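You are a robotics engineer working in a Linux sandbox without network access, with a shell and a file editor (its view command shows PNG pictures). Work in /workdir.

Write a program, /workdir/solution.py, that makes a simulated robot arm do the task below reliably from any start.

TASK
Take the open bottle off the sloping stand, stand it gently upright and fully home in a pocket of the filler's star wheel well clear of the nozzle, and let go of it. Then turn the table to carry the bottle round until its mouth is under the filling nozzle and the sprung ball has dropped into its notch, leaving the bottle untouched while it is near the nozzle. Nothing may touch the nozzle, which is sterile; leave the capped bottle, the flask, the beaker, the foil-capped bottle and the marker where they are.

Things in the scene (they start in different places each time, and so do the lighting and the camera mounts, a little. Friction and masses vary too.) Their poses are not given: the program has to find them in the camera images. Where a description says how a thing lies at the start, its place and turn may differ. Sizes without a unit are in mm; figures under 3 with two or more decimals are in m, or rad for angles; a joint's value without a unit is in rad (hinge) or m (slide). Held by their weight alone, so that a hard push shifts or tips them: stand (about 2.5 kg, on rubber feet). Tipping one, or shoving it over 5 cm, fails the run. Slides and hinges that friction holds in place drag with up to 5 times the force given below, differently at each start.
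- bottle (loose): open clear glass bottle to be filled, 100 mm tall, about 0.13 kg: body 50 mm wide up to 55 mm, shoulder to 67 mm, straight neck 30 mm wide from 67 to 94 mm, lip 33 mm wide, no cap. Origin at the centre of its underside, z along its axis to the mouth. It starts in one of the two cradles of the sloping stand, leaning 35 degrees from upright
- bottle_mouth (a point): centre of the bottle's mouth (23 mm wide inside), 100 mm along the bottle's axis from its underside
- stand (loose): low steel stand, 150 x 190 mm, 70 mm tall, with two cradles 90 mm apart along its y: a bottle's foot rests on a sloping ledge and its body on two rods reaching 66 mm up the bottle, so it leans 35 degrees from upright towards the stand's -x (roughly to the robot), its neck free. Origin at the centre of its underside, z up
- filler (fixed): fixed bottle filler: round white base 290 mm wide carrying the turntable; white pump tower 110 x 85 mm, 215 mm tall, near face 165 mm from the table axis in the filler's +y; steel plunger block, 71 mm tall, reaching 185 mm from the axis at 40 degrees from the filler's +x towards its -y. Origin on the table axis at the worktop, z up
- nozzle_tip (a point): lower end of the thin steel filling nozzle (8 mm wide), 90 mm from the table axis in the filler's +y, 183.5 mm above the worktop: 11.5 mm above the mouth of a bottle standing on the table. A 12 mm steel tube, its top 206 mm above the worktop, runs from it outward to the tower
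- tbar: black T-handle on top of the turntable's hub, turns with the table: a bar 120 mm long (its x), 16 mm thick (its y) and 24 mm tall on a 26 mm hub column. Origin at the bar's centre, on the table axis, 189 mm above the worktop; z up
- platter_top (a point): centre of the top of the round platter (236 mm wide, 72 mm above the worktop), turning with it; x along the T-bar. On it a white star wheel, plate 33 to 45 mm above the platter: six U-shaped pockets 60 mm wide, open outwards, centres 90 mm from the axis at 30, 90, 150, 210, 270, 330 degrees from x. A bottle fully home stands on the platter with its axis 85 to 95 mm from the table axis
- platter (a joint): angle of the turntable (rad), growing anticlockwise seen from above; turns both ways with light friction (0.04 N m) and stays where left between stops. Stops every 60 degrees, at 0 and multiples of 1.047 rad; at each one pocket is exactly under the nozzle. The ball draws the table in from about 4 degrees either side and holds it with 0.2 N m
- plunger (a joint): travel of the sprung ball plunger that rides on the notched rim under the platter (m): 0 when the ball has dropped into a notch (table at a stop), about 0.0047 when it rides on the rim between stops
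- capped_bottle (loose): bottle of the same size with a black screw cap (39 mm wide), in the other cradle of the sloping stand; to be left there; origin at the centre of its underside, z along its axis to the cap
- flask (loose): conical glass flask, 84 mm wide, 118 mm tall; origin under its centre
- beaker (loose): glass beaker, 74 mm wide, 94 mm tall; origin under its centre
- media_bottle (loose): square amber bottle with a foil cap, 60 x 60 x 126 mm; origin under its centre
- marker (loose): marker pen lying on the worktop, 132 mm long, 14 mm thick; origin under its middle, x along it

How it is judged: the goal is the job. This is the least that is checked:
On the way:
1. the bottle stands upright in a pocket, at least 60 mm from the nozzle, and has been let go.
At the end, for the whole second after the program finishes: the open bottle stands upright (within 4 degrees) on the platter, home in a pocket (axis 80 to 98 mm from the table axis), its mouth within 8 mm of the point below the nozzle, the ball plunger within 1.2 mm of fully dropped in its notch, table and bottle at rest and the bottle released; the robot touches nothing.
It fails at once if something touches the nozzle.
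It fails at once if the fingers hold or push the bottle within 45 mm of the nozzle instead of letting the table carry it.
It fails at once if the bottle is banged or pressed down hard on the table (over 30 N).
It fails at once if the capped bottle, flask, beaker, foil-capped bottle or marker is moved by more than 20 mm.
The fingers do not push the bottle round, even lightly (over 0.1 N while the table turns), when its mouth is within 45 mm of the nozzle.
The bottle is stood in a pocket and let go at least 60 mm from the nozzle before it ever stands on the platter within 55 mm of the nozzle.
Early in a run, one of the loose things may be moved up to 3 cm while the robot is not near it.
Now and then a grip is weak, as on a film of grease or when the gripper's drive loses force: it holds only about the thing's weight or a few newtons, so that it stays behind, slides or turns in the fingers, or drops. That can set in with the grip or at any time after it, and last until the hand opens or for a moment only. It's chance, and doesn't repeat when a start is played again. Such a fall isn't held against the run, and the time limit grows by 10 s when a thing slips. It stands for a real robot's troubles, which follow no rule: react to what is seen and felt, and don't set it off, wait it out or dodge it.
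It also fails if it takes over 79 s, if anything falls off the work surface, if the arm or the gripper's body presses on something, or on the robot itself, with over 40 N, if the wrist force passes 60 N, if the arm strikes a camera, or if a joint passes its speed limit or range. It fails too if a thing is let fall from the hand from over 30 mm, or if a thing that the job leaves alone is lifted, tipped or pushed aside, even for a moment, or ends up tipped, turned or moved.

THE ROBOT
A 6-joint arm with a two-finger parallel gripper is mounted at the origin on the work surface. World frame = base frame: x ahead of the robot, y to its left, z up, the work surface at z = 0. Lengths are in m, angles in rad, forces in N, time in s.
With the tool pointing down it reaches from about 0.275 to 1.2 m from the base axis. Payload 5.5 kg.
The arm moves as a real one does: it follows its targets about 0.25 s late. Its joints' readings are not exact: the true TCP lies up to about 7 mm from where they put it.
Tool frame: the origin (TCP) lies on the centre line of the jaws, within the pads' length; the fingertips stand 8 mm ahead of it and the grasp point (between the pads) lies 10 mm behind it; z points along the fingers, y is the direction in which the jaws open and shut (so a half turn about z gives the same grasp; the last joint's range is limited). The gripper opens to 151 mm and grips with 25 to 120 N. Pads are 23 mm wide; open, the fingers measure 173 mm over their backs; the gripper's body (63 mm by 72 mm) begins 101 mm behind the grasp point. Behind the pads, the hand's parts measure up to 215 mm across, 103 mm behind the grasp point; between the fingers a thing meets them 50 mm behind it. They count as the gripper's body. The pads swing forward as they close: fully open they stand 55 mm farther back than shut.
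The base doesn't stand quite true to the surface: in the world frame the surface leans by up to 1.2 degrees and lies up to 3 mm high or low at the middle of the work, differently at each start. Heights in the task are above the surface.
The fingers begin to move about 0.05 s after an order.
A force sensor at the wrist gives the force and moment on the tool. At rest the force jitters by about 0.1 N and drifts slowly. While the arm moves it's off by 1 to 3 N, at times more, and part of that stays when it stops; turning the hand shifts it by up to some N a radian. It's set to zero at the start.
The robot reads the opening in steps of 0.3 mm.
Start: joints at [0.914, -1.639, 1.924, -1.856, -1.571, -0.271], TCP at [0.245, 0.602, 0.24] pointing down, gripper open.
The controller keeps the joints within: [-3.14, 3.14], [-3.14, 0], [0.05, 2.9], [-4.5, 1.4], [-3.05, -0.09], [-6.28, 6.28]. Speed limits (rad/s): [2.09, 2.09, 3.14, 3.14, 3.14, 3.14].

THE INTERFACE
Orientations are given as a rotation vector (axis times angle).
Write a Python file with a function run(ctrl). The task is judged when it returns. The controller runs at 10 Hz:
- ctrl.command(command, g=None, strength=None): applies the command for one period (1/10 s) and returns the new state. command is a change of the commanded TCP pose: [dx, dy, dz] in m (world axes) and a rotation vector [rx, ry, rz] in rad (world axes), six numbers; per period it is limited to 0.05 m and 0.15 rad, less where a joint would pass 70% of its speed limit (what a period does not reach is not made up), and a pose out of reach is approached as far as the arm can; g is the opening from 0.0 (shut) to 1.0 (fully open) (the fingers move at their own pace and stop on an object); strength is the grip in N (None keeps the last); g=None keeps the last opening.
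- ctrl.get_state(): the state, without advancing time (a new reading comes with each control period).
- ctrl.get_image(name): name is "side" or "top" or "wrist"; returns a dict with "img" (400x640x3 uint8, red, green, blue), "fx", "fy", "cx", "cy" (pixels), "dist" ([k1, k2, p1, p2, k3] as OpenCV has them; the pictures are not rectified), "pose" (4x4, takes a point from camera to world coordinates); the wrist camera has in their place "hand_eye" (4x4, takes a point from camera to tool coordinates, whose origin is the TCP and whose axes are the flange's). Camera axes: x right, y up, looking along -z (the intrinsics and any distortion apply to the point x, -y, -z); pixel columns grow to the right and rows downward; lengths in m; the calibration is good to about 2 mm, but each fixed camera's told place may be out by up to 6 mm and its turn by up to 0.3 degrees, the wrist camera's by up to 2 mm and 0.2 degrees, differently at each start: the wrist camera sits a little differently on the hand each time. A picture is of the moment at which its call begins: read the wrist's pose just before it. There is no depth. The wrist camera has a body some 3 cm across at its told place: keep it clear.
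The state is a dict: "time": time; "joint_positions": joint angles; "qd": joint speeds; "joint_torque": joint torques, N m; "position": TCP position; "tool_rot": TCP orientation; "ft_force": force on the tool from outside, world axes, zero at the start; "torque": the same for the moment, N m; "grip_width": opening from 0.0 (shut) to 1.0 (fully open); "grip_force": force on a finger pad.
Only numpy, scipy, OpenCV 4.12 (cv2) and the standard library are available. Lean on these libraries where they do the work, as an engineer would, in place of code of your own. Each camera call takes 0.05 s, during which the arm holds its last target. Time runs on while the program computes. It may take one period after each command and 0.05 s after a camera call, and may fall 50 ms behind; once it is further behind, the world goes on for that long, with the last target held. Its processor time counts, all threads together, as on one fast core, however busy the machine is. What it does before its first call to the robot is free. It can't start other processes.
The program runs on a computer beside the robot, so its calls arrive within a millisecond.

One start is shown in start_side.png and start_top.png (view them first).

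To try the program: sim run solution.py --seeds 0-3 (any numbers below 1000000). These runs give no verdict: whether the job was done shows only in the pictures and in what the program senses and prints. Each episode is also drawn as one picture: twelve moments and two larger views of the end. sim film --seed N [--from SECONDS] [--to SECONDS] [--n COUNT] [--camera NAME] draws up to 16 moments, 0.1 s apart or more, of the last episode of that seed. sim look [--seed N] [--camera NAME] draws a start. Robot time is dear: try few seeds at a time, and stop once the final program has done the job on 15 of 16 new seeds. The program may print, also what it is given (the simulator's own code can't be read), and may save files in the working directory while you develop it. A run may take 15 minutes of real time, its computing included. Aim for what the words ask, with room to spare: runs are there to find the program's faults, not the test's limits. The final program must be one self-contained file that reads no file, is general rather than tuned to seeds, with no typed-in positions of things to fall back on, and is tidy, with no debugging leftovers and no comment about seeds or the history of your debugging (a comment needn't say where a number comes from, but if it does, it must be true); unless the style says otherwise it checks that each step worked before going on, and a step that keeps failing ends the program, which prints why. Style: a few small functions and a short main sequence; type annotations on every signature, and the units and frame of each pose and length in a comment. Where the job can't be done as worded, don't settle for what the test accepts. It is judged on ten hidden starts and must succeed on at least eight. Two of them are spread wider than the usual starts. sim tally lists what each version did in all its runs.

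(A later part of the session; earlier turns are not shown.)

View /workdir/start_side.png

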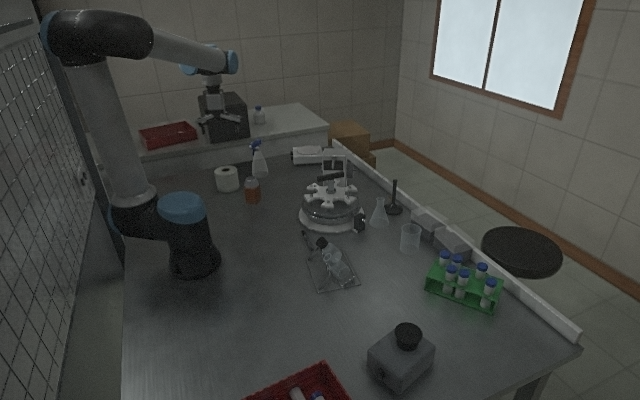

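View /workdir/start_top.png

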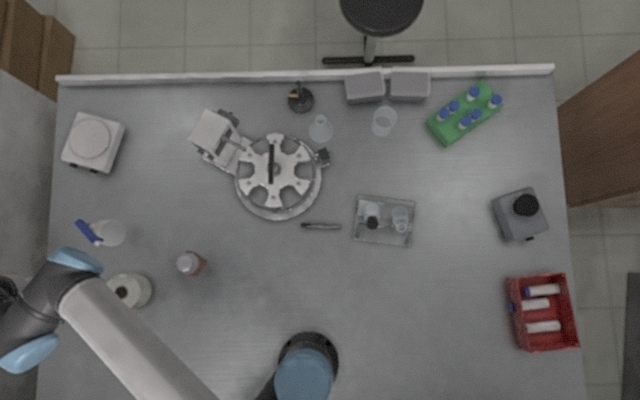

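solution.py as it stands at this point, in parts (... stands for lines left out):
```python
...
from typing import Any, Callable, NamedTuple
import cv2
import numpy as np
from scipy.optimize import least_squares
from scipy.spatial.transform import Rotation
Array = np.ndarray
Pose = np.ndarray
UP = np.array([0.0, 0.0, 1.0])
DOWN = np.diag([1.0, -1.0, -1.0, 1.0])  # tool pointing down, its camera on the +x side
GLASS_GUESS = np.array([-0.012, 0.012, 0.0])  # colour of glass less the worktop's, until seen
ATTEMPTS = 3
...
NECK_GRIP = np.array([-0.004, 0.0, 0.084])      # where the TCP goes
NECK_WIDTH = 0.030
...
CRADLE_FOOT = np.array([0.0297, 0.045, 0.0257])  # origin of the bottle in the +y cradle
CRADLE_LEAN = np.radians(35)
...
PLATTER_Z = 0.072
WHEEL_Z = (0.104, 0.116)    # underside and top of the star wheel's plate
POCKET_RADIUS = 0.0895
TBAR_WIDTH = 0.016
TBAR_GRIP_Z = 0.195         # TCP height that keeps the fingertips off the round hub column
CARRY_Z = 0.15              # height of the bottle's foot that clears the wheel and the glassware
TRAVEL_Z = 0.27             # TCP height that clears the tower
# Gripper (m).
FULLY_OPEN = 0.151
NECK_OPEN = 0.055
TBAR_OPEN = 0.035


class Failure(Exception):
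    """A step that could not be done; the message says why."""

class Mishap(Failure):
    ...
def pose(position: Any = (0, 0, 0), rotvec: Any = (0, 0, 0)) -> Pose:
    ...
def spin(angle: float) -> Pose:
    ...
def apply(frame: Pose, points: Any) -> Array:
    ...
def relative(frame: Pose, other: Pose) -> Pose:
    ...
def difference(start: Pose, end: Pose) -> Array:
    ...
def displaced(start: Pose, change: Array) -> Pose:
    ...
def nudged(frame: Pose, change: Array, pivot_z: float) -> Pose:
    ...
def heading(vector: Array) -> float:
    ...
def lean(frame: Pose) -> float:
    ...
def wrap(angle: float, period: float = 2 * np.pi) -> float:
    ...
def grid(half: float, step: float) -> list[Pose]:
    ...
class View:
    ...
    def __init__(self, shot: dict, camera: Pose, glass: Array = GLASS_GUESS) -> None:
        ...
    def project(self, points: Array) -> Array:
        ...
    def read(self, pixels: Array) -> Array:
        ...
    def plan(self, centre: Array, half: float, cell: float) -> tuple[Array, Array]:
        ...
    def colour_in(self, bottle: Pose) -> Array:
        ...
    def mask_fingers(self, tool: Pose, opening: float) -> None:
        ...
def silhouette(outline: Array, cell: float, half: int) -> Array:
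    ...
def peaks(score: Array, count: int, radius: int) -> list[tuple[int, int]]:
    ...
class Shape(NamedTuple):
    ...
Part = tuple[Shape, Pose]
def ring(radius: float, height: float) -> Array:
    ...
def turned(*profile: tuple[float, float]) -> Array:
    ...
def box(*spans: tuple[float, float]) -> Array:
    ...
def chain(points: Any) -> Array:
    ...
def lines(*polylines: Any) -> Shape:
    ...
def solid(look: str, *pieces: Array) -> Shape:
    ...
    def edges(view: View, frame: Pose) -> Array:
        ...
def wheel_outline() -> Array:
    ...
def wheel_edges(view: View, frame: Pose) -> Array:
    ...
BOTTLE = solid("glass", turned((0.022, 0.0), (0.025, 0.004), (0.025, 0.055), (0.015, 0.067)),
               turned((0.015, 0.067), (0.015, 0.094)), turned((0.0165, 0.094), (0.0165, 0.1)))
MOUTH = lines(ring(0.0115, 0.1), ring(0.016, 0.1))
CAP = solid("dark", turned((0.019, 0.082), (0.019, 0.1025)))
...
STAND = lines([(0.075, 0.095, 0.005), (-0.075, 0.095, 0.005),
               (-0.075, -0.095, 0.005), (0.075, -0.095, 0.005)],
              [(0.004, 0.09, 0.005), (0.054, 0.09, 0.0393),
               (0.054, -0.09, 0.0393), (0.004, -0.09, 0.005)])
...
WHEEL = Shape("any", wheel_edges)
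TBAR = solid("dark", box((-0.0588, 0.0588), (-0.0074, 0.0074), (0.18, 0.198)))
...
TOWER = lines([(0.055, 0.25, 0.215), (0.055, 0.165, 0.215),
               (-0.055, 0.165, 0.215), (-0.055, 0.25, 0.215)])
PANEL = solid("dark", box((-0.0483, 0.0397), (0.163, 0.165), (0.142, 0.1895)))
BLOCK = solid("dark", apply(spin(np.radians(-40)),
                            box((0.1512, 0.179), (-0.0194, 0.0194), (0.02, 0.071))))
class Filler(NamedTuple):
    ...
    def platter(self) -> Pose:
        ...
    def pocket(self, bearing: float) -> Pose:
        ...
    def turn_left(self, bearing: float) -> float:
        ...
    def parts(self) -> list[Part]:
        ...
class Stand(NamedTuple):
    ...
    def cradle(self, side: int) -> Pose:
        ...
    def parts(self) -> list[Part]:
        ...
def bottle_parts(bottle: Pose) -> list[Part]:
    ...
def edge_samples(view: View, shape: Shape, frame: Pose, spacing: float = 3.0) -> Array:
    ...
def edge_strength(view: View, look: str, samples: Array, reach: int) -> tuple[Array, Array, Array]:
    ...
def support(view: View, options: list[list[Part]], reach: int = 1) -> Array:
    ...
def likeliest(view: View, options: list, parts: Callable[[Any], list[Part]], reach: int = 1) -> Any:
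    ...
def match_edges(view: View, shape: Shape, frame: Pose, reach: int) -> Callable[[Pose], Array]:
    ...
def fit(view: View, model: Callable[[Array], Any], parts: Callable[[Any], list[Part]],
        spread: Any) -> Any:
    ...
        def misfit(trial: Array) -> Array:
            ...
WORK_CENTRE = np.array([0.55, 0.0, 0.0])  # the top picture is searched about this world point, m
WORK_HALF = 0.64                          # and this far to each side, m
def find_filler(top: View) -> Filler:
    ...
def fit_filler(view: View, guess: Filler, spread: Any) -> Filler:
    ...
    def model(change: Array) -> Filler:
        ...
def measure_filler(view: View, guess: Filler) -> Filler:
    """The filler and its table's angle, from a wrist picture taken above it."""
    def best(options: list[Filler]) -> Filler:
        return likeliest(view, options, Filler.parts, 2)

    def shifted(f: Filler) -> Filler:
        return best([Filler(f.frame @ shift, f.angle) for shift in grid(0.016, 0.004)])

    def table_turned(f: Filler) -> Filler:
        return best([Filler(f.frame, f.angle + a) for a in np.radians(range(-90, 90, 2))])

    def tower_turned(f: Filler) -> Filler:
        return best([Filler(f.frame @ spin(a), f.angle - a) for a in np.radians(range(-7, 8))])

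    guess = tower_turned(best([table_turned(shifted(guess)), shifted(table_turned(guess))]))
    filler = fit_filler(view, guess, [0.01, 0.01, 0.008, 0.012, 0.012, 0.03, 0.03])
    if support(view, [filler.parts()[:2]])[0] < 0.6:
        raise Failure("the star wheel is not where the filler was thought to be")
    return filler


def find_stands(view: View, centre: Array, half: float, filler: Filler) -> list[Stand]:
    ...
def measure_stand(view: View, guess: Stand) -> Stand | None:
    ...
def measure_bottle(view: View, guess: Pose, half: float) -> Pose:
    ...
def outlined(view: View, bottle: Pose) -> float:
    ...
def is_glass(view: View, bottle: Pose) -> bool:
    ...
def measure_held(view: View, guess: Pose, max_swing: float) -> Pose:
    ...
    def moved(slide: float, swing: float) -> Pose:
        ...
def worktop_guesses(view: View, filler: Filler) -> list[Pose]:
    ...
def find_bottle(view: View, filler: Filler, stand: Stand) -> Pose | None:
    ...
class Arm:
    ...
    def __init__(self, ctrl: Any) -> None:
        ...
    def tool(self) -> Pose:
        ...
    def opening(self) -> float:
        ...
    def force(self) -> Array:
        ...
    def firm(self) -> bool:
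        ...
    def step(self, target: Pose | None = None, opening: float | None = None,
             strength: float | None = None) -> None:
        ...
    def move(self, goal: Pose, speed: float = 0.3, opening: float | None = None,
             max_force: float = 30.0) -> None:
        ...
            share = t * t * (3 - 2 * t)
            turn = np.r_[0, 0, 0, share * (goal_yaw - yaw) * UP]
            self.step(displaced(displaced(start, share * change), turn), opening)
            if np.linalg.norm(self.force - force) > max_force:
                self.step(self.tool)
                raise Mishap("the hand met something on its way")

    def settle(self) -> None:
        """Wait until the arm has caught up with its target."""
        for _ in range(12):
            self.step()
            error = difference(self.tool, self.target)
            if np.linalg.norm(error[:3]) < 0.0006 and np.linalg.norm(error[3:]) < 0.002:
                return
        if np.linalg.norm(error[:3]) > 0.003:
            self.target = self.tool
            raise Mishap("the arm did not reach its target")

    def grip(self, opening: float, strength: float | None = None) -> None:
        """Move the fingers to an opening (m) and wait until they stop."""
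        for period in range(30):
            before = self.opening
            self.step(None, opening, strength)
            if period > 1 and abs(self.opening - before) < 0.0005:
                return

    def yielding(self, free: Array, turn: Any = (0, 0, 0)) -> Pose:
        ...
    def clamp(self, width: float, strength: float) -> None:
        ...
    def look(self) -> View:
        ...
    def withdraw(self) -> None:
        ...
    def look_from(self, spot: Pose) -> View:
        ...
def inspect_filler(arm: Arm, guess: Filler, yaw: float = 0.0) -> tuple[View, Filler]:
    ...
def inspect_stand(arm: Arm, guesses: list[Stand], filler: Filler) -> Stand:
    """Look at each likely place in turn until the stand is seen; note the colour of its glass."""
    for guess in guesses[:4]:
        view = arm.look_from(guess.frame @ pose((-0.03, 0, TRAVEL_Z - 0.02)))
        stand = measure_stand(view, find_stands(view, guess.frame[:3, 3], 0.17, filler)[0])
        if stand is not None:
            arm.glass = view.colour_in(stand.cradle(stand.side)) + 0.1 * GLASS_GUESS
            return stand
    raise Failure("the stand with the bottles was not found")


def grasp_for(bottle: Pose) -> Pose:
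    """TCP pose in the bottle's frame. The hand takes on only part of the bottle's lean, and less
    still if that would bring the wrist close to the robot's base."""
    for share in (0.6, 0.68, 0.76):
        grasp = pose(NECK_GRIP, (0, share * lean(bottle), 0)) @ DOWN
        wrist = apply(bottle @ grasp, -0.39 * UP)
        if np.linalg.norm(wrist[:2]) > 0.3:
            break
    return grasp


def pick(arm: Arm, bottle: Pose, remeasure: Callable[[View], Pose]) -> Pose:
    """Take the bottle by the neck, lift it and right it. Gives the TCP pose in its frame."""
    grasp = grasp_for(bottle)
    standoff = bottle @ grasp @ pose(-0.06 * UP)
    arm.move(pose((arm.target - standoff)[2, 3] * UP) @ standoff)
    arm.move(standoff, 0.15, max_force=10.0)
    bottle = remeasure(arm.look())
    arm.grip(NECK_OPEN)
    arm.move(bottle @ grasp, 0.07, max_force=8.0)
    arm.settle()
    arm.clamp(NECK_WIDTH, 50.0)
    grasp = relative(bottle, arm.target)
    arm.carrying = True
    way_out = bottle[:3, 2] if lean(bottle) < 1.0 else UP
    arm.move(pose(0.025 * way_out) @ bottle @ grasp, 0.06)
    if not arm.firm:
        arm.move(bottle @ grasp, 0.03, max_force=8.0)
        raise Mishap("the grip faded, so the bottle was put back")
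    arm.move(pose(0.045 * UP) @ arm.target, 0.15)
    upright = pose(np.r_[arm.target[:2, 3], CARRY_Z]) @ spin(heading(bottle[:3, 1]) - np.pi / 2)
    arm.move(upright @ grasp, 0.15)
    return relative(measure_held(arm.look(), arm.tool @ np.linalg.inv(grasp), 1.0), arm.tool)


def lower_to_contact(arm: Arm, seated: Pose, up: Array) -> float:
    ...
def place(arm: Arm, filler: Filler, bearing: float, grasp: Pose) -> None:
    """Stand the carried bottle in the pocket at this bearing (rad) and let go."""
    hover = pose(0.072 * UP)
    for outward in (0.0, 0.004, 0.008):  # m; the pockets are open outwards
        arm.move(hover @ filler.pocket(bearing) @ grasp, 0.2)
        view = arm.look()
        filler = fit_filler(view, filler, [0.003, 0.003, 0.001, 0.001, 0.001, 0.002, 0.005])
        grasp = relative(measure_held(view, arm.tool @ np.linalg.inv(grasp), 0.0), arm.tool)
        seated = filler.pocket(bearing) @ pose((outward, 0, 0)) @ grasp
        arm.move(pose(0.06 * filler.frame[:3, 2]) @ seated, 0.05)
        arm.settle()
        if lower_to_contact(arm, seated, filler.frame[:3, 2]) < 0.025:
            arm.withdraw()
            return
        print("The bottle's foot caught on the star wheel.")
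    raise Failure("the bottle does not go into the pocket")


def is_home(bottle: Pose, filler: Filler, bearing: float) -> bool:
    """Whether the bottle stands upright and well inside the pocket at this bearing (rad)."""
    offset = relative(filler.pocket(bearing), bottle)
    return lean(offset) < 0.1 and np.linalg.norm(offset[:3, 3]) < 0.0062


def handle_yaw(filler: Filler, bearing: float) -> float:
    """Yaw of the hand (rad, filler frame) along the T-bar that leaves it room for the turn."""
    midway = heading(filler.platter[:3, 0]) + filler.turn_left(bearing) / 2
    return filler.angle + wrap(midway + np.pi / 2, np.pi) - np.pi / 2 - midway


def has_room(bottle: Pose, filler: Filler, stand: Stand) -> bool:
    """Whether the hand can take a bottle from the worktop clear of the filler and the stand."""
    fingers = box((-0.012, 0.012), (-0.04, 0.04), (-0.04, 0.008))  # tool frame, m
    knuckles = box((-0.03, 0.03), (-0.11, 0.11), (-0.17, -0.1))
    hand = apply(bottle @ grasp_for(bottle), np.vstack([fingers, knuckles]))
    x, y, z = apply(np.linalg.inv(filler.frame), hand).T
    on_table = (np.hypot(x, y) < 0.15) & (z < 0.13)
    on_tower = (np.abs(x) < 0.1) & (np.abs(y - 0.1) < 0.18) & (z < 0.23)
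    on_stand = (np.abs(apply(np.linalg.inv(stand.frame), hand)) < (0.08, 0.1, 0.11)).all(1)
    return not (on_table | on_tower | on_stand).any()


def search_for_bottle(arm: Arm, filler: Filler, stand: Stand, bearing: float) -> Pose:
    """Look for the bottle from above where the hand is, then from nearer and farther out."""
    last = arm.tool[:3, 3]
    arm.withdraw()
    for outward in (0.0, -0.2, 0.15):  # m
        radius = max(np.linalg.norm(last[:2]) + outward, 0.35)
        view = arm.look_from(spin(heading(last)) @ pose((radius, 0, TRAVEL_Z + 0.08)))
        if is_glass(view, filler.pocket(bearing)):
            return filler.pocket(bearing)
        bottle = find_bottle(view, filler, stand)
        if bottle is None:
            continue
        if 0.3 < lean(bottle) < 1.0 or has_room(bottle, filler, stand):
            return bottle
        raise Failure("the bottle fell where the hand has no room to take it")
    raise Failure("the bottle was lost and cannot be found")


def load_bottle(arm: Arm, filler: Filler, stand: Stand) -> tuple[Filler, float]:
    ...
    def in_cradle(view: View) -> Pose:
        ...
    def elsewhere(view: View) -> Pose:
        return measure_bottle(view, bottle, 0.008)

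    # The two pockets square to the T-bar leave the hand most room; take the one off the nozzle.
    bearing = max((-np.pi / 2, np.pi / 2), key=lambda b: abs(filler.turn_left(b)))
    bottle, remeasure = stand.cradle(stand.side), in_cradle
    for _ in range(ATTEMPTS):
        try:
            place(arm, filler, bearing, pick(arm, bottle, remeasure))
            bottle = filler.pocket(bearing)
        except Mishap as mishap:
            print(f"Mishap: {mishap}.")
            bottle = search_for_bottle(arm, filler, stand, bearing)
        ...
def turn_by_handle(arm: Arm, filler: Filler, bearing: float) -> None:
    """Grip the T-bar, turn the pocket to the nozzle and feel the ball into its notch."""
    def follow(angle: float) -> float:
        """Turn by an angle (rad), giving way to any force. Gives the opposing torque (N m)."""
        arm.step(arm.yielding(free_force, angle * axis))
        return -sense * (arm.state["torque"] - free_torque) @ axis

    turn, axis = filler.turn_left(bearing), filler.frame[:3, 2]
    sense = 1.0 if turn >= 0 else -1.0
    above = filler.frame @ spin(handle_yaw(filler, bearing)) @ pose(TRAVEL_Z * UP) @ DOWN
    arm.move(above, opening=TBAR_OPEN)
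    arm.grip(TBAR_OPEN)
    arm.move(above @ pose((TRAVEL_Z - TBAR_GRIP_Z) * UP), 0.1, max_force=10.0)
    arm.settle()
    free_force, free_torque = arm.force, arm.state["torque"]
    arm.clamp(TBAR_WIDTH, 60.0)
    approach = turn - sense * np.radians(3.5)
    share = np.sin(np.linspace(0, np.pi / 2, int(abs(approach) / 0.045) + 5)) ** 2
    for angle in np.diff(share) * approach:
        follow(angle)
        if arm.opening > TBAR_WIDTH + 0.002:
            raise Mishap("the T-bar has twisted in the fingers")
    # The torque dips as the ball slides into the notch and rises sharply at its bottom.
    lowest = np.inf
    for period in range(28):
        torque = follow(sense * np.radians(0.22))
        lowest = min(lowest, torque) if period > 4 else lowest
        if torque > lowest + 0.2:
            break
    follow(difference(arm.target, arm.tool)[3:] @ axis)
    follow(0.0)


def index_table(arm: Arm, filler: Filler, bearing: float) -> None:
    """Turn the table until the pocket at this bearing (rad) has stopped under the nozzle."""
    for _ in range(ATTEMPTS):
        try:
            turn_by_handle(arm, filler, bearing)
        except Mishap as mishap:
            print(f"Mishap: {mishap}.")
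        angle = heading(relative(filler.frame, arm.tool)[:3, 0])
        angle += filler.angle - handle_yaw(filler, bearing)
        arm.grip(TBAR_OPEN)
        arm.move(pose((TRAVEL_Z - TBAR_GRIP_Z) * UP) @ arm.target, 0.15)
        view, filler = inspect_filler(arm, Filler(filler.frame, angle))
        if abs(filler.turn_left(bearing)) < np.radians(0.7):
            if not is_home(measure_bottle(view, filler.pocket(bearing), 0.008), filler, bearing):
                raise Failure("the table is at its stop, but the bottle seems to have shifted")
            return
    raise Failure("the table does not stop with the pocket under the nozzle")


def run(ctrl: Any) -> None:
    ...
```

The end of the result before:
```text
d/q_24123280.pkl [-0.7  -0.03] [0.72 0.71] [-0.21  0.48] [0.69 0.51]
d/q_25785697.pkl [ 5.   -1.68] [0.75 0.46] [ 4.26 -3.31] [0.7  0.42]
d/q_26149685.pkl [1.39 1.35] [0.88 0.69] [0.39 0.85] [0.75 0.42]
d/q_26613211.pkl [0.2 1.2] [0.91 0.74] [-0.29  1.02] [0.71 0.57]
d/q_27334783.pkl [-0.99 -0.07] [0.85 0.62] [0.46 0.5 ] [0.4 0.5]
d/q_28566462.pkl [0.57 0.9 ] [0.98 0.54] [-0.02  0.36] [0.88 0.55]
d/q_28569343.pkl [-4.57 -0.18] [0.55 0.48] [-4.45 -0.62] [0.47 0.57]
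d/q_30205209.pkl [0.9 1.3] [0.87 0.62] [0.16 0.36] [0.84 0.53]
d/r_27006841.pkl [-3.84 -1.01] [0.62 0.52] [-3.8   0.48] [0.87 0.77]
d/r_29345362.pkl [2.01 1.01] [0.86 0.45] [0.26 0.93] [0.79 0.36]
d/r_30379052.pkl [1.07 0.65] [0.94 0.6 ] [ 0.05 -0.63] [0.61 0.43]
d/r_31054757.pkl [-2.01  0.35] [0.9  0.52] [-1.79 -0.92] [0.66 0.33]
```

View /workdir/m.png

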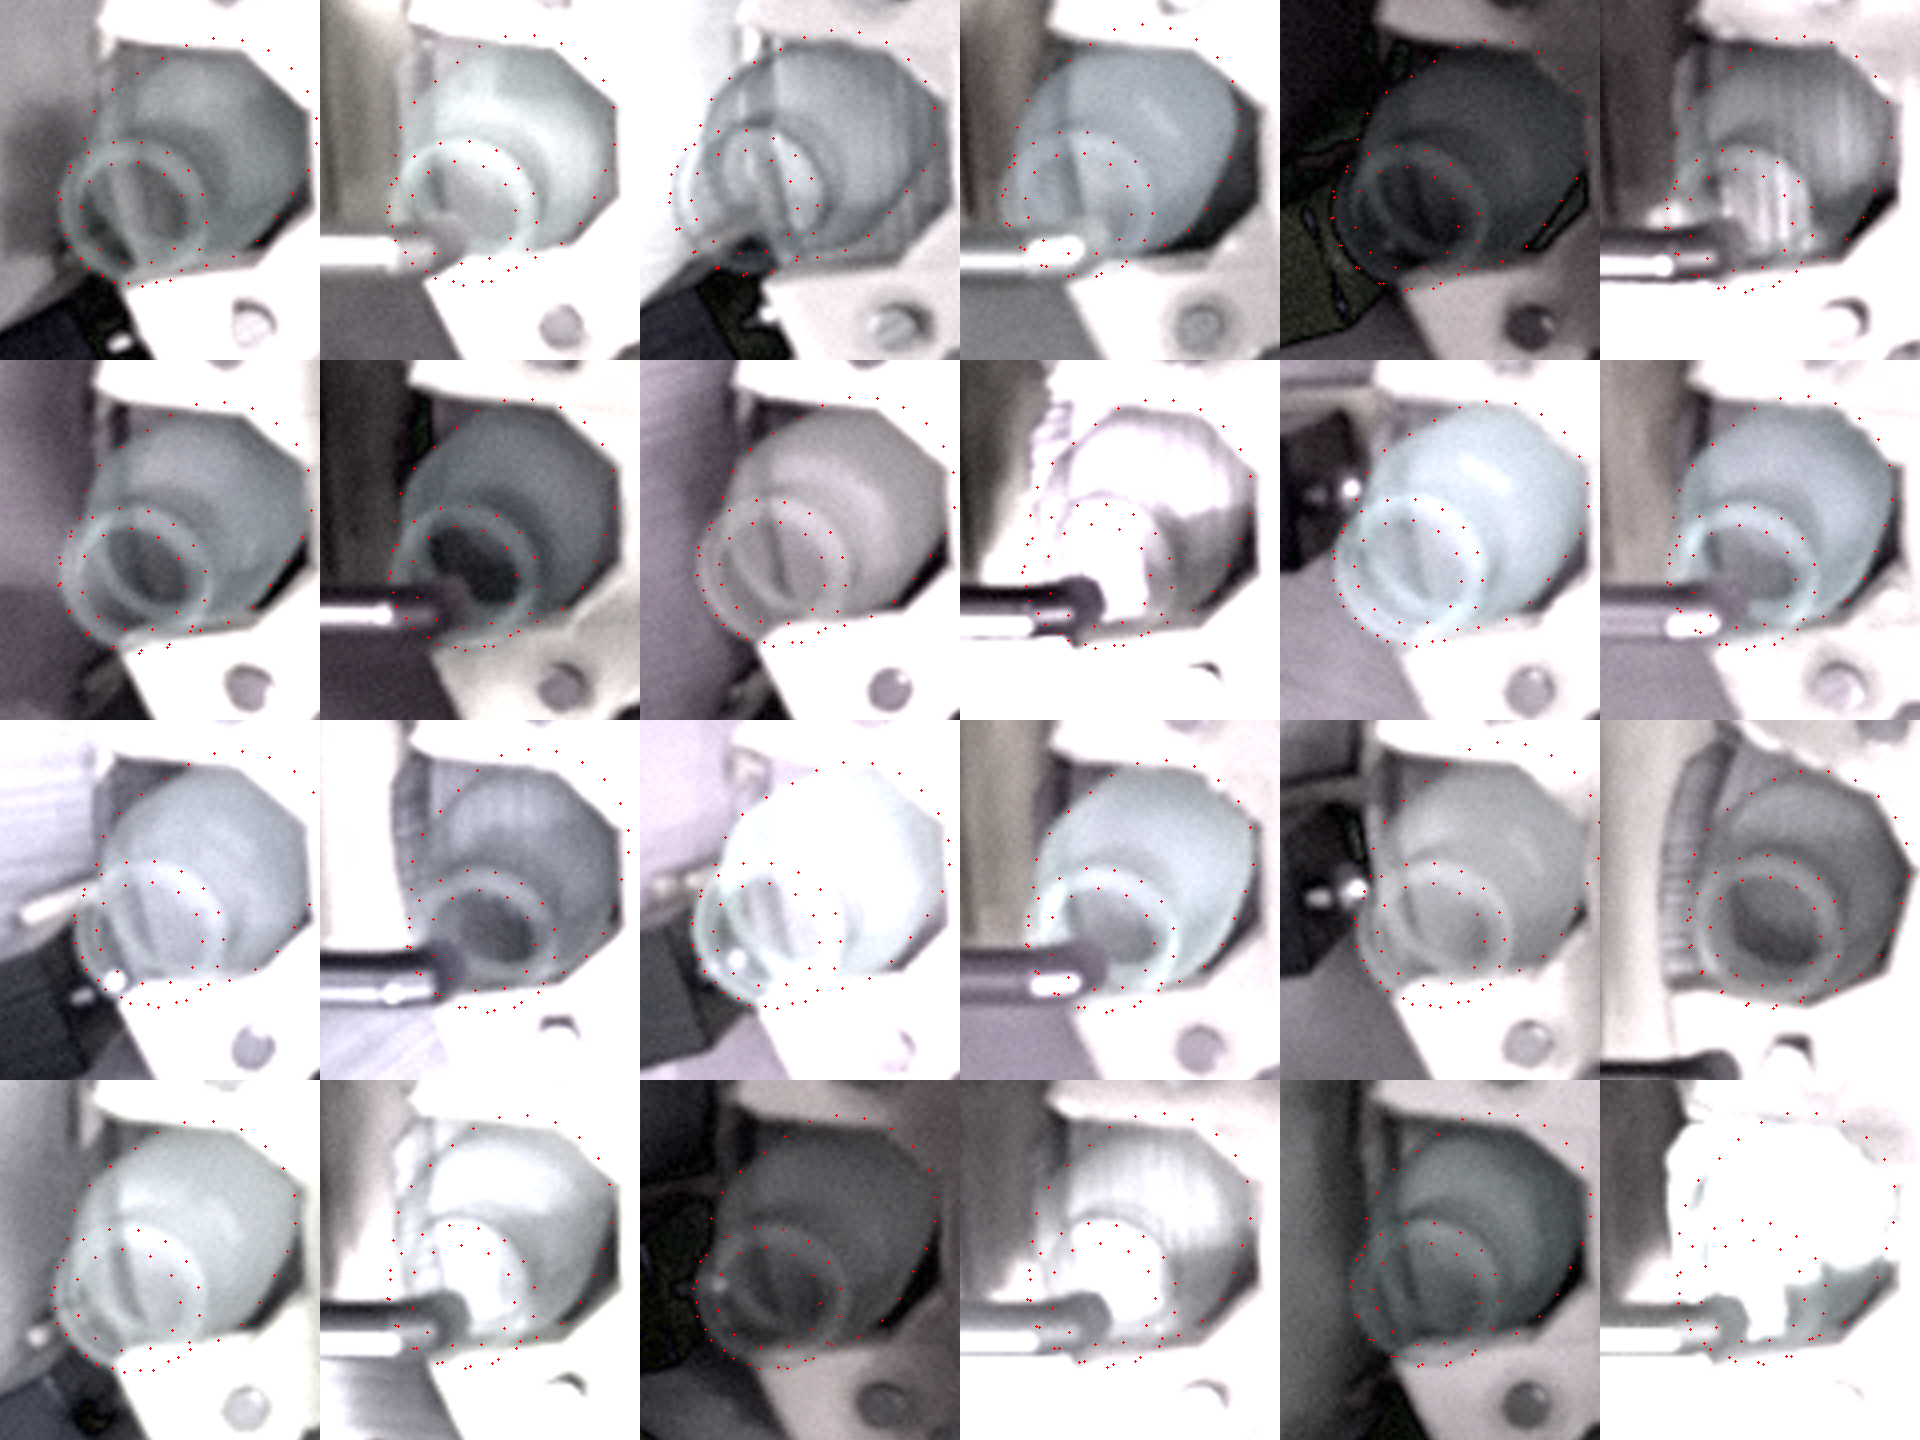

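```bash
cd /workdir; python3 - <<'E'
s=open('solution.py').read()
def cut(a,b,new):
    global s
    i=s.index(a);j=s.index(b,i);s=s[:i]+new+s[j:]
def rep(a,b):
    global s
    assert a in s,a
    s=s.replace(a,b)
cut("    def settle(","    def grip(",'''    def settle(self) -> None:
        """Wait until the arm has caught up with its target."""
        goal = self.target
        for period in range(1, 31):
            self.step(goal)
            error = difference(self.tool, goal)
            lag = np.linalg.norm(error[:3]) + 0.3 * np.linalg.norm(error[3:])  # m
            if lag < (0.0009 if period < 10 else 0.003):
                return
            if period % 10 == 0:
                self.target = self.tool  # the joints' limits cut an order short: order the rest
        raise Mishap("the arm did not reach its target")

''')
cut("def grasp_for(","def pick(",'''def roomy_grasp(bottle: Pose, grasps: list[Pose]) -> Pose:
    """The first TCP pose (bottle frame) that keeps the wrist off the robot's base, else the best."""
    def room(grasp: Pose) -> float:
        return min(np.linalg.norm(apply(bottle @ grasp, -WRIST_BEHIND_TCP * UP)[:2]), 0.32)

    return max(grasps, key=room)


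def grasp_for(bottle: Pose) -> Pose:
    """TCP pose in the bottle's frame; the hand takes on only part of the bottle's lean."""
    return roomy_grasp(bottle, [pose(NECK_GRIP, (0, share * lean(bottle), 0)) @ DOWN
                                for share in (0.6, 0.68, 0.76)])


''')
rep("FULLY_OPEN = 0.151\n","WRIST_BEHIND_TCP = 0.39\nFULLY_OPEN = 0.151\n")
rep('''    if not arm.firm:
        arm.move(bottle @ grasp, 0.03, max_force=8.0)''','''    if not arm.firm:
        arm.carrying = False
        arm.move(bottle @ grasp, 0.03, max_force=8.0)''')
rep('''    hover = pose(0.072 * UP)
''','''    hover, pocket = pose(0.072 * UP), filler.pocket(bearing)
    grasp = roomy_grasp(pocket, [spin(a) @ grasp for a in (0.0, 0.4, -0.4, 0.8, -0.8)])
    if relative(pocket, arm.tool)[0, 3] < -0.04:  # the T-bar is in the way: go over it
        arm.move(pose(0.08 * UP) @ arm.target)
        arm.move(pose(0.08 * UP) @ hover @ pocket @ grasp, 0.2)
''')
rep('''    offset = relative(filler.pocket(bearing), bottle)
    return lean(offset) < 0.1 and np.linalg.norm(offset[:3, 3]) < 0.0062''','''    offset = relative(filler.pocket(bearing), bottle)
    outward, sideways, upward = offset[:3, 3]
    return lean(offset) < 0.1 and outward < 0.004 and np.hypot(outward, sideways) < 0.0065''')
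rep("    outward, sideways, upward = offset[:3, 3]","    outward, sideways = offset[:2, 3]")
cut("def has_room(","    fingers = box",'''def has_room(view: View, bottle: Pose, filler: Filler, stand: Stand) -> bool:
    """Whether the hand can take a bottle from the worktop without touching anything else."""
    if lean(bottle) > 1.0:  # the hand leans over the worktop beyond the mouth, which must be bare
        beyond = apply(bottle, 0.165 * UP)
        layers, points = view.plan(beyond, 0.07, 0.005)
        under_hand = np.abs((points - beyond) @ bottle[:3, 2]) < 0.05
        if np.mean(np.abs(layers[under_hand, 1]) > 0.4) > 0.12:
            return False
''')
rep("has_room(bottle, filler, stand)","has_room(view, bottle, filler, stand)")
rep('''            print(f"Mishap: {mishap}.")
            bottle = search''','''            if arm.carrying:
                raise
            print(f"Mishap: {mishap}.")
            bottle = search''')
cut("    approach = turn","        follow(angle)",'''    approach = turn - sense * np.radians(7.0)
    share = np.sin(np.linspace(0, np.pi / 2, int(abs(approach) / 0.05) + 5)) ** 2
    for angle in [*np.diff(share) * approach, *[sense * np.radians(0.6)] * 6]:
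''')
cut("            if not is_home(measure_bottle(view, filler.pocket(bearing), 0.008)","                raise Failure",'''            bottle = relative(filler.frame, measure_bottle(view, filler.pocket(bearing), 0.008))
            if np.hypot(*(bottle[:2, 3] - (0, POCKET_RADIUS))) > 0.007:
''')
open('solution.py','w').write(s)
E
sed -n '/^# -* the arm/,$p' solution.py; wc -l solution.py; awk 'length>100{print FILENAME":"NR": "length}' solution.py
```

```text
# ------------------------------------------------------------------ the arm

class Arm:
    """The robot, with the TCP pose last ordered."""

    def __init__(self, ctrl: Any) -> None:
        self.ctrl = ctrl
        self.state = ctrl.get_state()
        self.target = self.tool
        self.carrying = False
        self.glass = GLASS_GUESS

    @property
    def tool(self) -> Pose:
        """The measured TCP pose."""
        return pose(self.state["position"], self.state["tool_rot"])

    @property
    def opening(self) -> float:
        """Between the pads, m."""
        return self.state["grip_width"] * FULLY_OPEN

    @property
    def force(self) -> Array:
        """On the tool, world axes, N."""
        return self.state["ft_force"]

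    @property
    def firm(self) -> bool:
        """Whether the pads press on something."""
        return self.state["grip_force"] > 20.0

    def step(self, target: Pose | None = None, opening: float | None = None,
             strength: float | None = None) -> None:
        """One control period towards a TCP pose, an opening (m) and a grip strength (N)."""
        target = self.target if target is None else target
        g = None if opening is None else opening / FULLY_OPEN
        if self.carrying and not self.firm:
            strength = 120.0  # answer a fading grip with all the gripper has
        self.state = self.ctrl.command(difference(self.target, target), g, strength)
        self.target = target
        if self.carrying and self.opening < 0.015:
            self.carrying = False
            raise Mishap("the bottle slipped out of the fingers")

    def move(self, goal: Pose, speed: float = 0.3, opening: float | None = None,
             max_force: float = 30.0) -> None:
        """Go straight to a TCP pose at a mean speed (m/s); back off if the force (N) rises."""
        # The hand's yaw stays within one turn, which keeps the last joint in its range.
        yaw, goal_yaw = (wrap(heading(p[:3, 1]) + np.pi) - np.pi / 2 for p in (self.target, goal))
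        start, force = self.target, self.force
        change = difference(start, displaced(goal, np.r_[0, 0, 0, (yaw - goal_yaw) * UP]))
        distance = np.linalg.norm(change[:3])
        angle = np.hypot(np.linalg.norm(change[3:]), goal_yaw - yaw)
        duration = max(distance / speed, np.sqrt(distance / 0.3), angle / 0.9, 0.1)
        for t in np.linspace(0, 1, int(np.ceil(duration * 10)) + 1)[1:]:
            share = t * t * (3 - 2 * t)
            turn = np.r_[0, 0, 0, share * (goal_yaw - yaw) * UP]
            self.step(displaced(displaced(start, share * change), turn), opening)
            if np.linalg.norm(self.force - force) > max_force:
                self.step(self.tool)
                raise Mishap("the hand met something on its way")

    def settle(self) -> None:
        """Wait until the arm has caught up with its target."""
        goal = self.target
        for period in range(1, 31):
            self.step(goal)
            error = difference(self.tool, goal)
            lag = np.linalg.norm(error[:3]) + 0.3 * np.linalg.norm(error[3:])  # m
            if lag < (0.0009 if period < 10 else 0.003):
                return
            if period % 10 == 0:
                self.target = self.tool  # the joints' limits cut an order short: order the rest
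        raise Mishap("the arm did not reach its target")

    def grip(self, opening: float, strength: float | None = None) -> None:
        """Move the fingers to an opening (m) and wait until they stop."""
        for period in range(30):
            before = self.opening
            self.step(None, opening, strength)
            if period > 1 and abs(self.opening - before) < 0.0005:
                return

    def yielding(self, free: Array, turn: Any = (0, 0, 0)) -> Pose:
        """The next target: turned (rad), and giving way to any force beyond `free` (N)."""
        give = np.clip((self.force - free) * 1.2e-5, -4e-4, 4e-4)  # m
        return displaced(self.target, np.r_[give, turn])

    def clamp(self, width: float, strength: float) -> None:
        """Close gently on a thing of this width (m), then squeeze (N), giving way to it."""
        free = self.force
        self.grip(width + 0.009)
        for opening in np.linspace(width + 0.007, width - 0.003, 6):
            self.step(self.yielding(free), opening, 25.0)
        for squeeze in np.minimum(np.linspace(25.0, 1.2 * strength, 5), strength):
            self.step(self.yielding(free), 0.0, squeeze)
        if not self.firm or abs(self.opening + 0.003 - width) > 0.005:  # the pads give 0.003 m
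            raise Mishap("the fingers have no firm hold")

    def look(self) -> View:
        """A wrist picture, taken at rest."""
        self.settle()
        self.state = self.ctrl.get_state()
        shot = self.ctrl.get_image("wrist")
        view = View(shot, self.tool @ shot["hand_eye"], self.glass)
        view.mask_fingers(self.tool, self.opening)
        return view

    def withdraw(self) -> None:
        """Let go, and rise clear of everything."""
        self.carrying = False
        self.grip(max(self.opening, NECK_OPEN))
        self.move(self.target @ pose(-0.04 * UP), 0.2)
        self.move(pose(max(TRAVEL_Z - self.target[2, 3], 0) * UP) @ self.target)

    def look_from(self, spot: Pose) -> View:
        """Point down, fully open, at a spot whose x is the camera's side, and take a picture."""
        self.move(spot @ DOWN, opening=FULLY_OPEN)
        self.grip(FULLY_OPEN)
        return self.look()


# ------------------------------------------------------------------ the steps of the job

def inspect_filler(arm: Arm, guess: Filler, yaw: float = 0.0) -> tuple[View, Filler]:
    """Measure the filler from above, the hand at a yaw (rad) in the filler's frame."""
    view = arm.look_from(guess.frame @ pose((0, 0.015, TRAVEL_Z)) @ spin(yaw))
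    return view, measure_filler(view, guess)


def inspect_stand(arm: Arm, guesses: list[Stand], filler: Filler) -> Stand:
    """Look at each likely place in turn until the stand is seen; note the colour of its glass."""
    for guess in guesses[:4]:
        view = arm.look_from(guess.frame @ pose((-0.03, 0, TRAVEL_Z - 0.02)))
        stand = measure_stand(view, find_stands(view, guess.frame[:3, 3], 0.17, filler)[0])
        if stand is not None:
            arm.glass = view.colour_in(stand.cradle(stand.side)) + 0.1 * GLASS_GUESS
            return stand
    raise Failure("the stand with the bottles was not found")


def roomy_grasp(bottle: Pose, grasps: list[Pose]) -> Pose:
    """The first TCP pose (bottle frame) that keeps the wrist off the robot's base, else the best."""
    def room(grasp: Pose) -> float:
        return min(np.linalg.norm(apply(bottle @ grasp, -WRIST_BEHIND_TCP * UP)[:2]), 0.32)

    return max(grasps, key=room)


def grasp_for(bottle: Pose) -> Pose:
    """TCP pose in the bottle's frame; the hand takes on only part of the bottle's lean."""
    return roomy_grasp(bottle, [pose(NECK_GRIP, (0, share * lean(bottle), 0)) @ DOWN
                                for share in (0.6, 0.68, 0.76)])


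def pick(arm: Arm, bottle: Pose, remeasure: Callable[[View], Pose]) -> Pose:
    """Take the bottle by the neck, lift it and right it. Gives the TCP pose in its frame."""
    grasp = grasp_for(bottle)
    standoff = bottle @ grasp @ pose(-0.06 * UP)
    arm.move(pose((arm.target - standoff)[2, 3] * UP) @ standoff)
    arm.move(standoff, 0.15, max_force=10.0)
    bottle = remeasure(arm.look())
    arm.grip(NECK_OPEN)
    arm.move(bottle @ grasp, 0.07, max_force=8.0)
    arm.settle()
    arm.clamp(NECK_WIDTH, 50.0)
    grasp = relative(bottle, arm.target)
    arm.carrying = True
    way_out = bottle[:3, 2] if lean(bottle) < 1.0 else UP
    arm.move(pose(0.025 * way_out) @ bottle @ grasp, 0.06)
    if not arm.firm:
        arm.carrying = False
        arm.move(bottle @ grasp, 0.03, max_force=8.0)
        raise Mishap("the grip faded, so the bottle was put back")
    arm.move(pose(0.045 * UP) @ arm.target, 0.15)
    upright = pose(np.r_[arm.target[:2, 3], CARRY_Z]) @ spin(heading(bottle[:3, 1]) - np.pi / 2)
    arm.move(upright @ grasp, 0.15)
    return relative(measure_held(arm.look(), arm.tool @ np.linalg.inv(grasp), 1.0), arm.tool)


def lower_to_contact(arm: Arm, seated: Pose, up: Array) -> float:
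    """Lower the bottle until it touches, slowly wherever it could. Gives the height (m) by which
    the TCP then lies above its seated pose."""
    plate = WHEEL_Z[1] - PLATTER_Z
    free = arm.force
    while True:
        height = (arm.target - seated)[2, 3]
        clearance = min(abs(height - plate), height)
        speed = np.clip(clearance - 0.001, 0.005, 0.03)  # m/s
        arm.step(pose(-0.1 * speed * up) @ arm.target)
        if (arm.force - free)[2] > 3.5 or height < -0.012:
            break
    arm.step(pose((arm.tool - arm.target)[2, 3] * UP) @ arm.target)
    return (arm.tool - seated)[2, 3]


def place(arm: Arm, filler: Filler, bearing: float, grasp: Pose) -> None:
    """Stand the carried bottle in the pocket at this bearing (rad) and let go."""
    hover, pocket = pose(0.072 * UP), filler.pocket(bearing)
    grasp = roomy_grasp(pocket, [spin(a) @ grasp for a in (0.0, 0.4, -0.4, 0.8, -0.8)])
    if relative(pocket, arm.tool)[0, 3] < -0.04:  # the T-bar is in the way: go over it
        arm.move(pose(0.08 * UP) @ arm.target)
        arm.move(pose(0.08 * UP) @ hover @ pocket @ grasp, 0.2)
    for outward in (0.0, 0.004, 0.008):  # m; the pockets are open outwards
        arm.move(hover @ filler.pocket(bearing) @ grasp, 0.2)
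        view = arm.look()
        filler = fit_filler(view, filler, [0.003, 0.003, 0.001, 0.001, 0.001, 0.002, 0.005])
        grasp = relative(measure_held(view, arm.tool @ np.linalg.inv(grasp), 0.0), arm.tool)
        seated = filler.pocket(bearing) @ pose((outward, 0, 0)) @ grasp
        arm.move(pose(0.06 * filler.frame[:3, 2]) @ seated, 0.05)
        arm.settle()
        if lower_to_contact(arm, seated, filler.frame[:3, 2]) < 0.025:
            arm.withdraw()
            return
        print("The bottle's foot caught on the star wheel.")
    raise Failure("the bottle does not go into the pocket")


def is_home(bottle: Pose, filler: Filler, bearing: float) -> bool:
    """Whether the bottle stands upright and well inside the pocket at this bearing (rad)."""
    offset = relative(filler.pocket(bearing), bottle)
    outward, sideways = offset[:2, 3]
    return lean(offset) < 0.1 and outward < 0.004 and np.hypot(outward, sideways) < 0.0065


def handle_yaw(filler: Filler, bearing: float) -> float:
    """Yaw of the hand (rad, filler frame) along the T-bar that leaves it room for the turn."""
    midway = heading(filler.platter[:3, 0]) + filler.turn_left(bearing) / 2
    return filler.angle + wrap(midway + np.pi / 2, np.pi) - np.pi / 2 - midway


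def has_room(view: View, bottle: Pose, filler: Filler, stand: Stand) -> bool:
    """Whether the hand can take a bottle from the worktop without touching anything else."""
    if lean(bottle) > 1.0:  # the hand leans over the worktop beyond the mouth, which must be bare
        beyond = apply(bottle, 0.165 * UP)
        layers, points = view.plan(beyond, 0.07, 0.005)
        under_hand = np.abs((points - beyond) @ bottle[:3, 2]) < 0.05
        if np.mean(np.abs(layers[under_hand, 1]) > 0.4) > 0.12:
            return False
    fingers = box((-0.012, 0.012), (-0.04, 0.04), (-0.04, 0.008))  # tool frame, m
    knuckles = box((-0.03, 0.03), (-0.11, 0.11), (-0.17, -0.1))
    hand = apply(bottle @ grasp_for(bottle), np.vstack([fingers, knuckles]))
    x, y, z = apply(np.linalg.inv(filler.frame), hand).T
    on_table = (np.hypot(x, y) < 0.15) & (z < 0.13)
    on_tower = (np.abs(x) < 0.1) & (np.abs(y - 0.1) < 0.18) & (z < 0.23)
    on_stand = (np.abs(apply(np.linalg.inv(stand.frame), hand)) < (0.08, 0.1, 0.11)).all(1)
    return not (on_table | on_tower | on_stand).any()


def search_for_bottle(arm: Arm, filler: Filler, stand: Stand, bearing: float) -> Pose:
    """Look for the bottle from above where the hand is, then from nearer and farther out."""
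    last = arm.tool[:3, 3]
    arm.withdraw()
    for outward in (0.0, -0.2, 0.15):  # m
        radius = max(np.linalg.norm(last[:2]) + outward, 0.35)
        view = arm.look_from(spin(heading(last)) @ pose((radius, 0, TRAVEL_Z + 0.08)))
        if is_glass(view, filler.pocket(bearing)):
            return filler.pocket(bearing)
        bottle = find_bottle(view, filler, stand)
        if bottle is None:
            continue
        if 0.3 < lean(bottle) < 1.0 or has_room(view, bottle, filler, stand):
            return bottle
        raise Failure("the bottle fell where the hand has no room to take it")
    raise Failure("the bottle was lost and cannot be found")


def load_bottle(arm: Arm, filler: Filler, stand: Stand) -> tuple[Filler, float]:
    """Bring the bottle home into a pocket. Gives the filler and that pocket's bearing (rad)."""
    def in_cradle(view: View) -> Pose:
        seen = measure_stand(view, stand)
        if seen is None:
            raise Mishap("the stand is no longer where it was")
        return seen.cradle(seen.side)

    def elsewhere(view: View) -> Pose:
        return measure_bottle(view, bottle, 0.008)

    # The two pockets square to the T-bar leave the hand most room; take the one off the nozzle.
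    bearing = max((-np.pi / 2, np.pi / 2), key=lambda b: abs(filler.turn_left(b)))
    bottle, remeasure = stand.cradle(stand.side), in_cradle
    for _ in range(ATTEMPTS):
        try:
            place(arm, filler, bearing, pick(arm, bottle, remeasure))
            bottle = filler.pocket(bearing)
        except Mishap as mishap:
            if arm.carrying:
                raise
            print(f"Mishap: {mishap}.")
            bottle = search_for_bottle(arm, filler, stand, bearing)
        if is_home(bottle, filler, bearing):
            view, filler = inspect_filler(arm, filler, handle_yaw(filler, bearing))
            bottle = measure_bottle(view, filler.pocket(bearing), 0.016)
            if support(view, [bottle_parts(bottle)])[0] < 0.3 and not is_glass(view, bottle):
                bottle = search_for_bottle(arm, filler, stand, bearing)
            if is_home(bottle, filler, bearing):
                return filler, bearing
        remeasure = elsewhere
    raise Failure("the bottle could not be stood home in a pocket")


def turn_by_handle(arm: Arm, filler: Filler, bearing: float) -> None:
    """Grip the T-bar, turn the pocket to the nozzle and feel the ball into its notch."""
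    def follow(angle: float) -> float:
        """Turn by an angle (rad), giving way to any force. Gives the opposing torque (N m)."""
        arm.step(arm.yielding(free_force, angle * axis))
        return -sense * (arm.state["torque"] - free_torque) @ axis

    turn, axis = filler.turn_left(bearing), filler.frame[:3, 2]
    sense = 1.0 if turn >= 0 else -1.0
    above = filler.frame @ spin(handle_yaw(filler, bearing)) @ pose(TRAVEL_Z * UP) @ DOWN
    arm.move(above, opening=TBAR_OPEN)
    arm.grip(TBAR_OPEN)
    arm.move(above @ pose((TRAVEL_Z - TBAR_GRIP_Z) * UP), 0.1, max_force=10.0)
    arm.settle()
    free_force, free_torque = arm.force, arm.state["torque"]
    arm.clamp(TBAR_WIDTH, 60.0)
    approach = turn - sense * np.radians(7.0)
    share = np.sin(np.linspace(0, np.pi / 2, int(abs(approach) / 0.05) + 5)) ** 2
    for angle in [*np.diff(share) * approach, *[sense * np.radians(0.6)] * 6]:
        follow(angle)
        if arm.opening > TBAR_WIDTH + 0.002:
            raise Mishap("the T-bar has twisted in the fingers")
    # The torque dips as the ball slides into the notch and rises sharply at its bottom.
    lowest = np.inf
    for period in range(28):
        torque = follow(sense * np.radians(0.22))
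        lowest = min(lowest, torque) if period > 4 else lowest
        if torque > lowest + 0.2:
            break
    follow(difference(arm.target, arm.tool)[3:] @ axis)
    follow(0.0)


def index_table(arm: Arm, filler: Filler, bearing: float) -> None:
    """Turn the table until the pocket at this bearing (rad) has stopped under the nozzle."""
    for _ in range(ATTEMPTS):
        try:
            turn_by_handle(arm, filler, bearing)
        except Mishap as mishap:
            print(f"Mishap: {mishap}.")
        angle = heading(relative(filler.frame, arm.tool)[:3, 0])
        angle += filler.angle - handle_yaw(filler, bearing)
        arm.grip(TBAR_OPEN)
        arm.move(pose((TRAVEL_Z - TBAR_GRIP_Z) * UP) @ arm.target, 0.15)
        view, filler = inspect_filler(arm, Filler(filler.frame, angle))
        if abs(filler.turn_left(bearing)) < np.radians(0.7):
            bottle = relative(filler.frame, measure_bottle(view, filler.pocket(bearing), 0.008))
            if np.hypot(*(bottle[:2, 3] - (0, POCKET_RADIUS))) > 0.007:
                raise Failure("the table is at its stop, but the bottle seems to have shifted")
            return
    raise Failure("the table does not stop with the pocket under the nozzle")


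def run(ctrl: Any) -> None:
    """Do the job, or print why it could not be done."""
    arm = Arm(ctrl)
    shot = ctrl.get_image("top")
    top = View(shot, shot["pose"])
    filler = find_filler(top)
    stands = find_stands(top, WORK_CENTRE, WORK_HALF, filler)
    try:
        arm.move(pose(0.05 * UP) @ arm.target)
        _, filler = inspect_filler(arm, filler)
        stand = inspect_stand(arm, stands, filler)
        filler, bearing = load_bottle(arm, filler, stand)
        index_table(arm, filler, bearing)
        print("Done: the bottle stands under the nozzle.")
    except Failure as failure:
        print(f"Stopped: {failure}.")
925 solution.py
solution.py:144: 102
solution.py:531: 102
solution.py:698: 101
```

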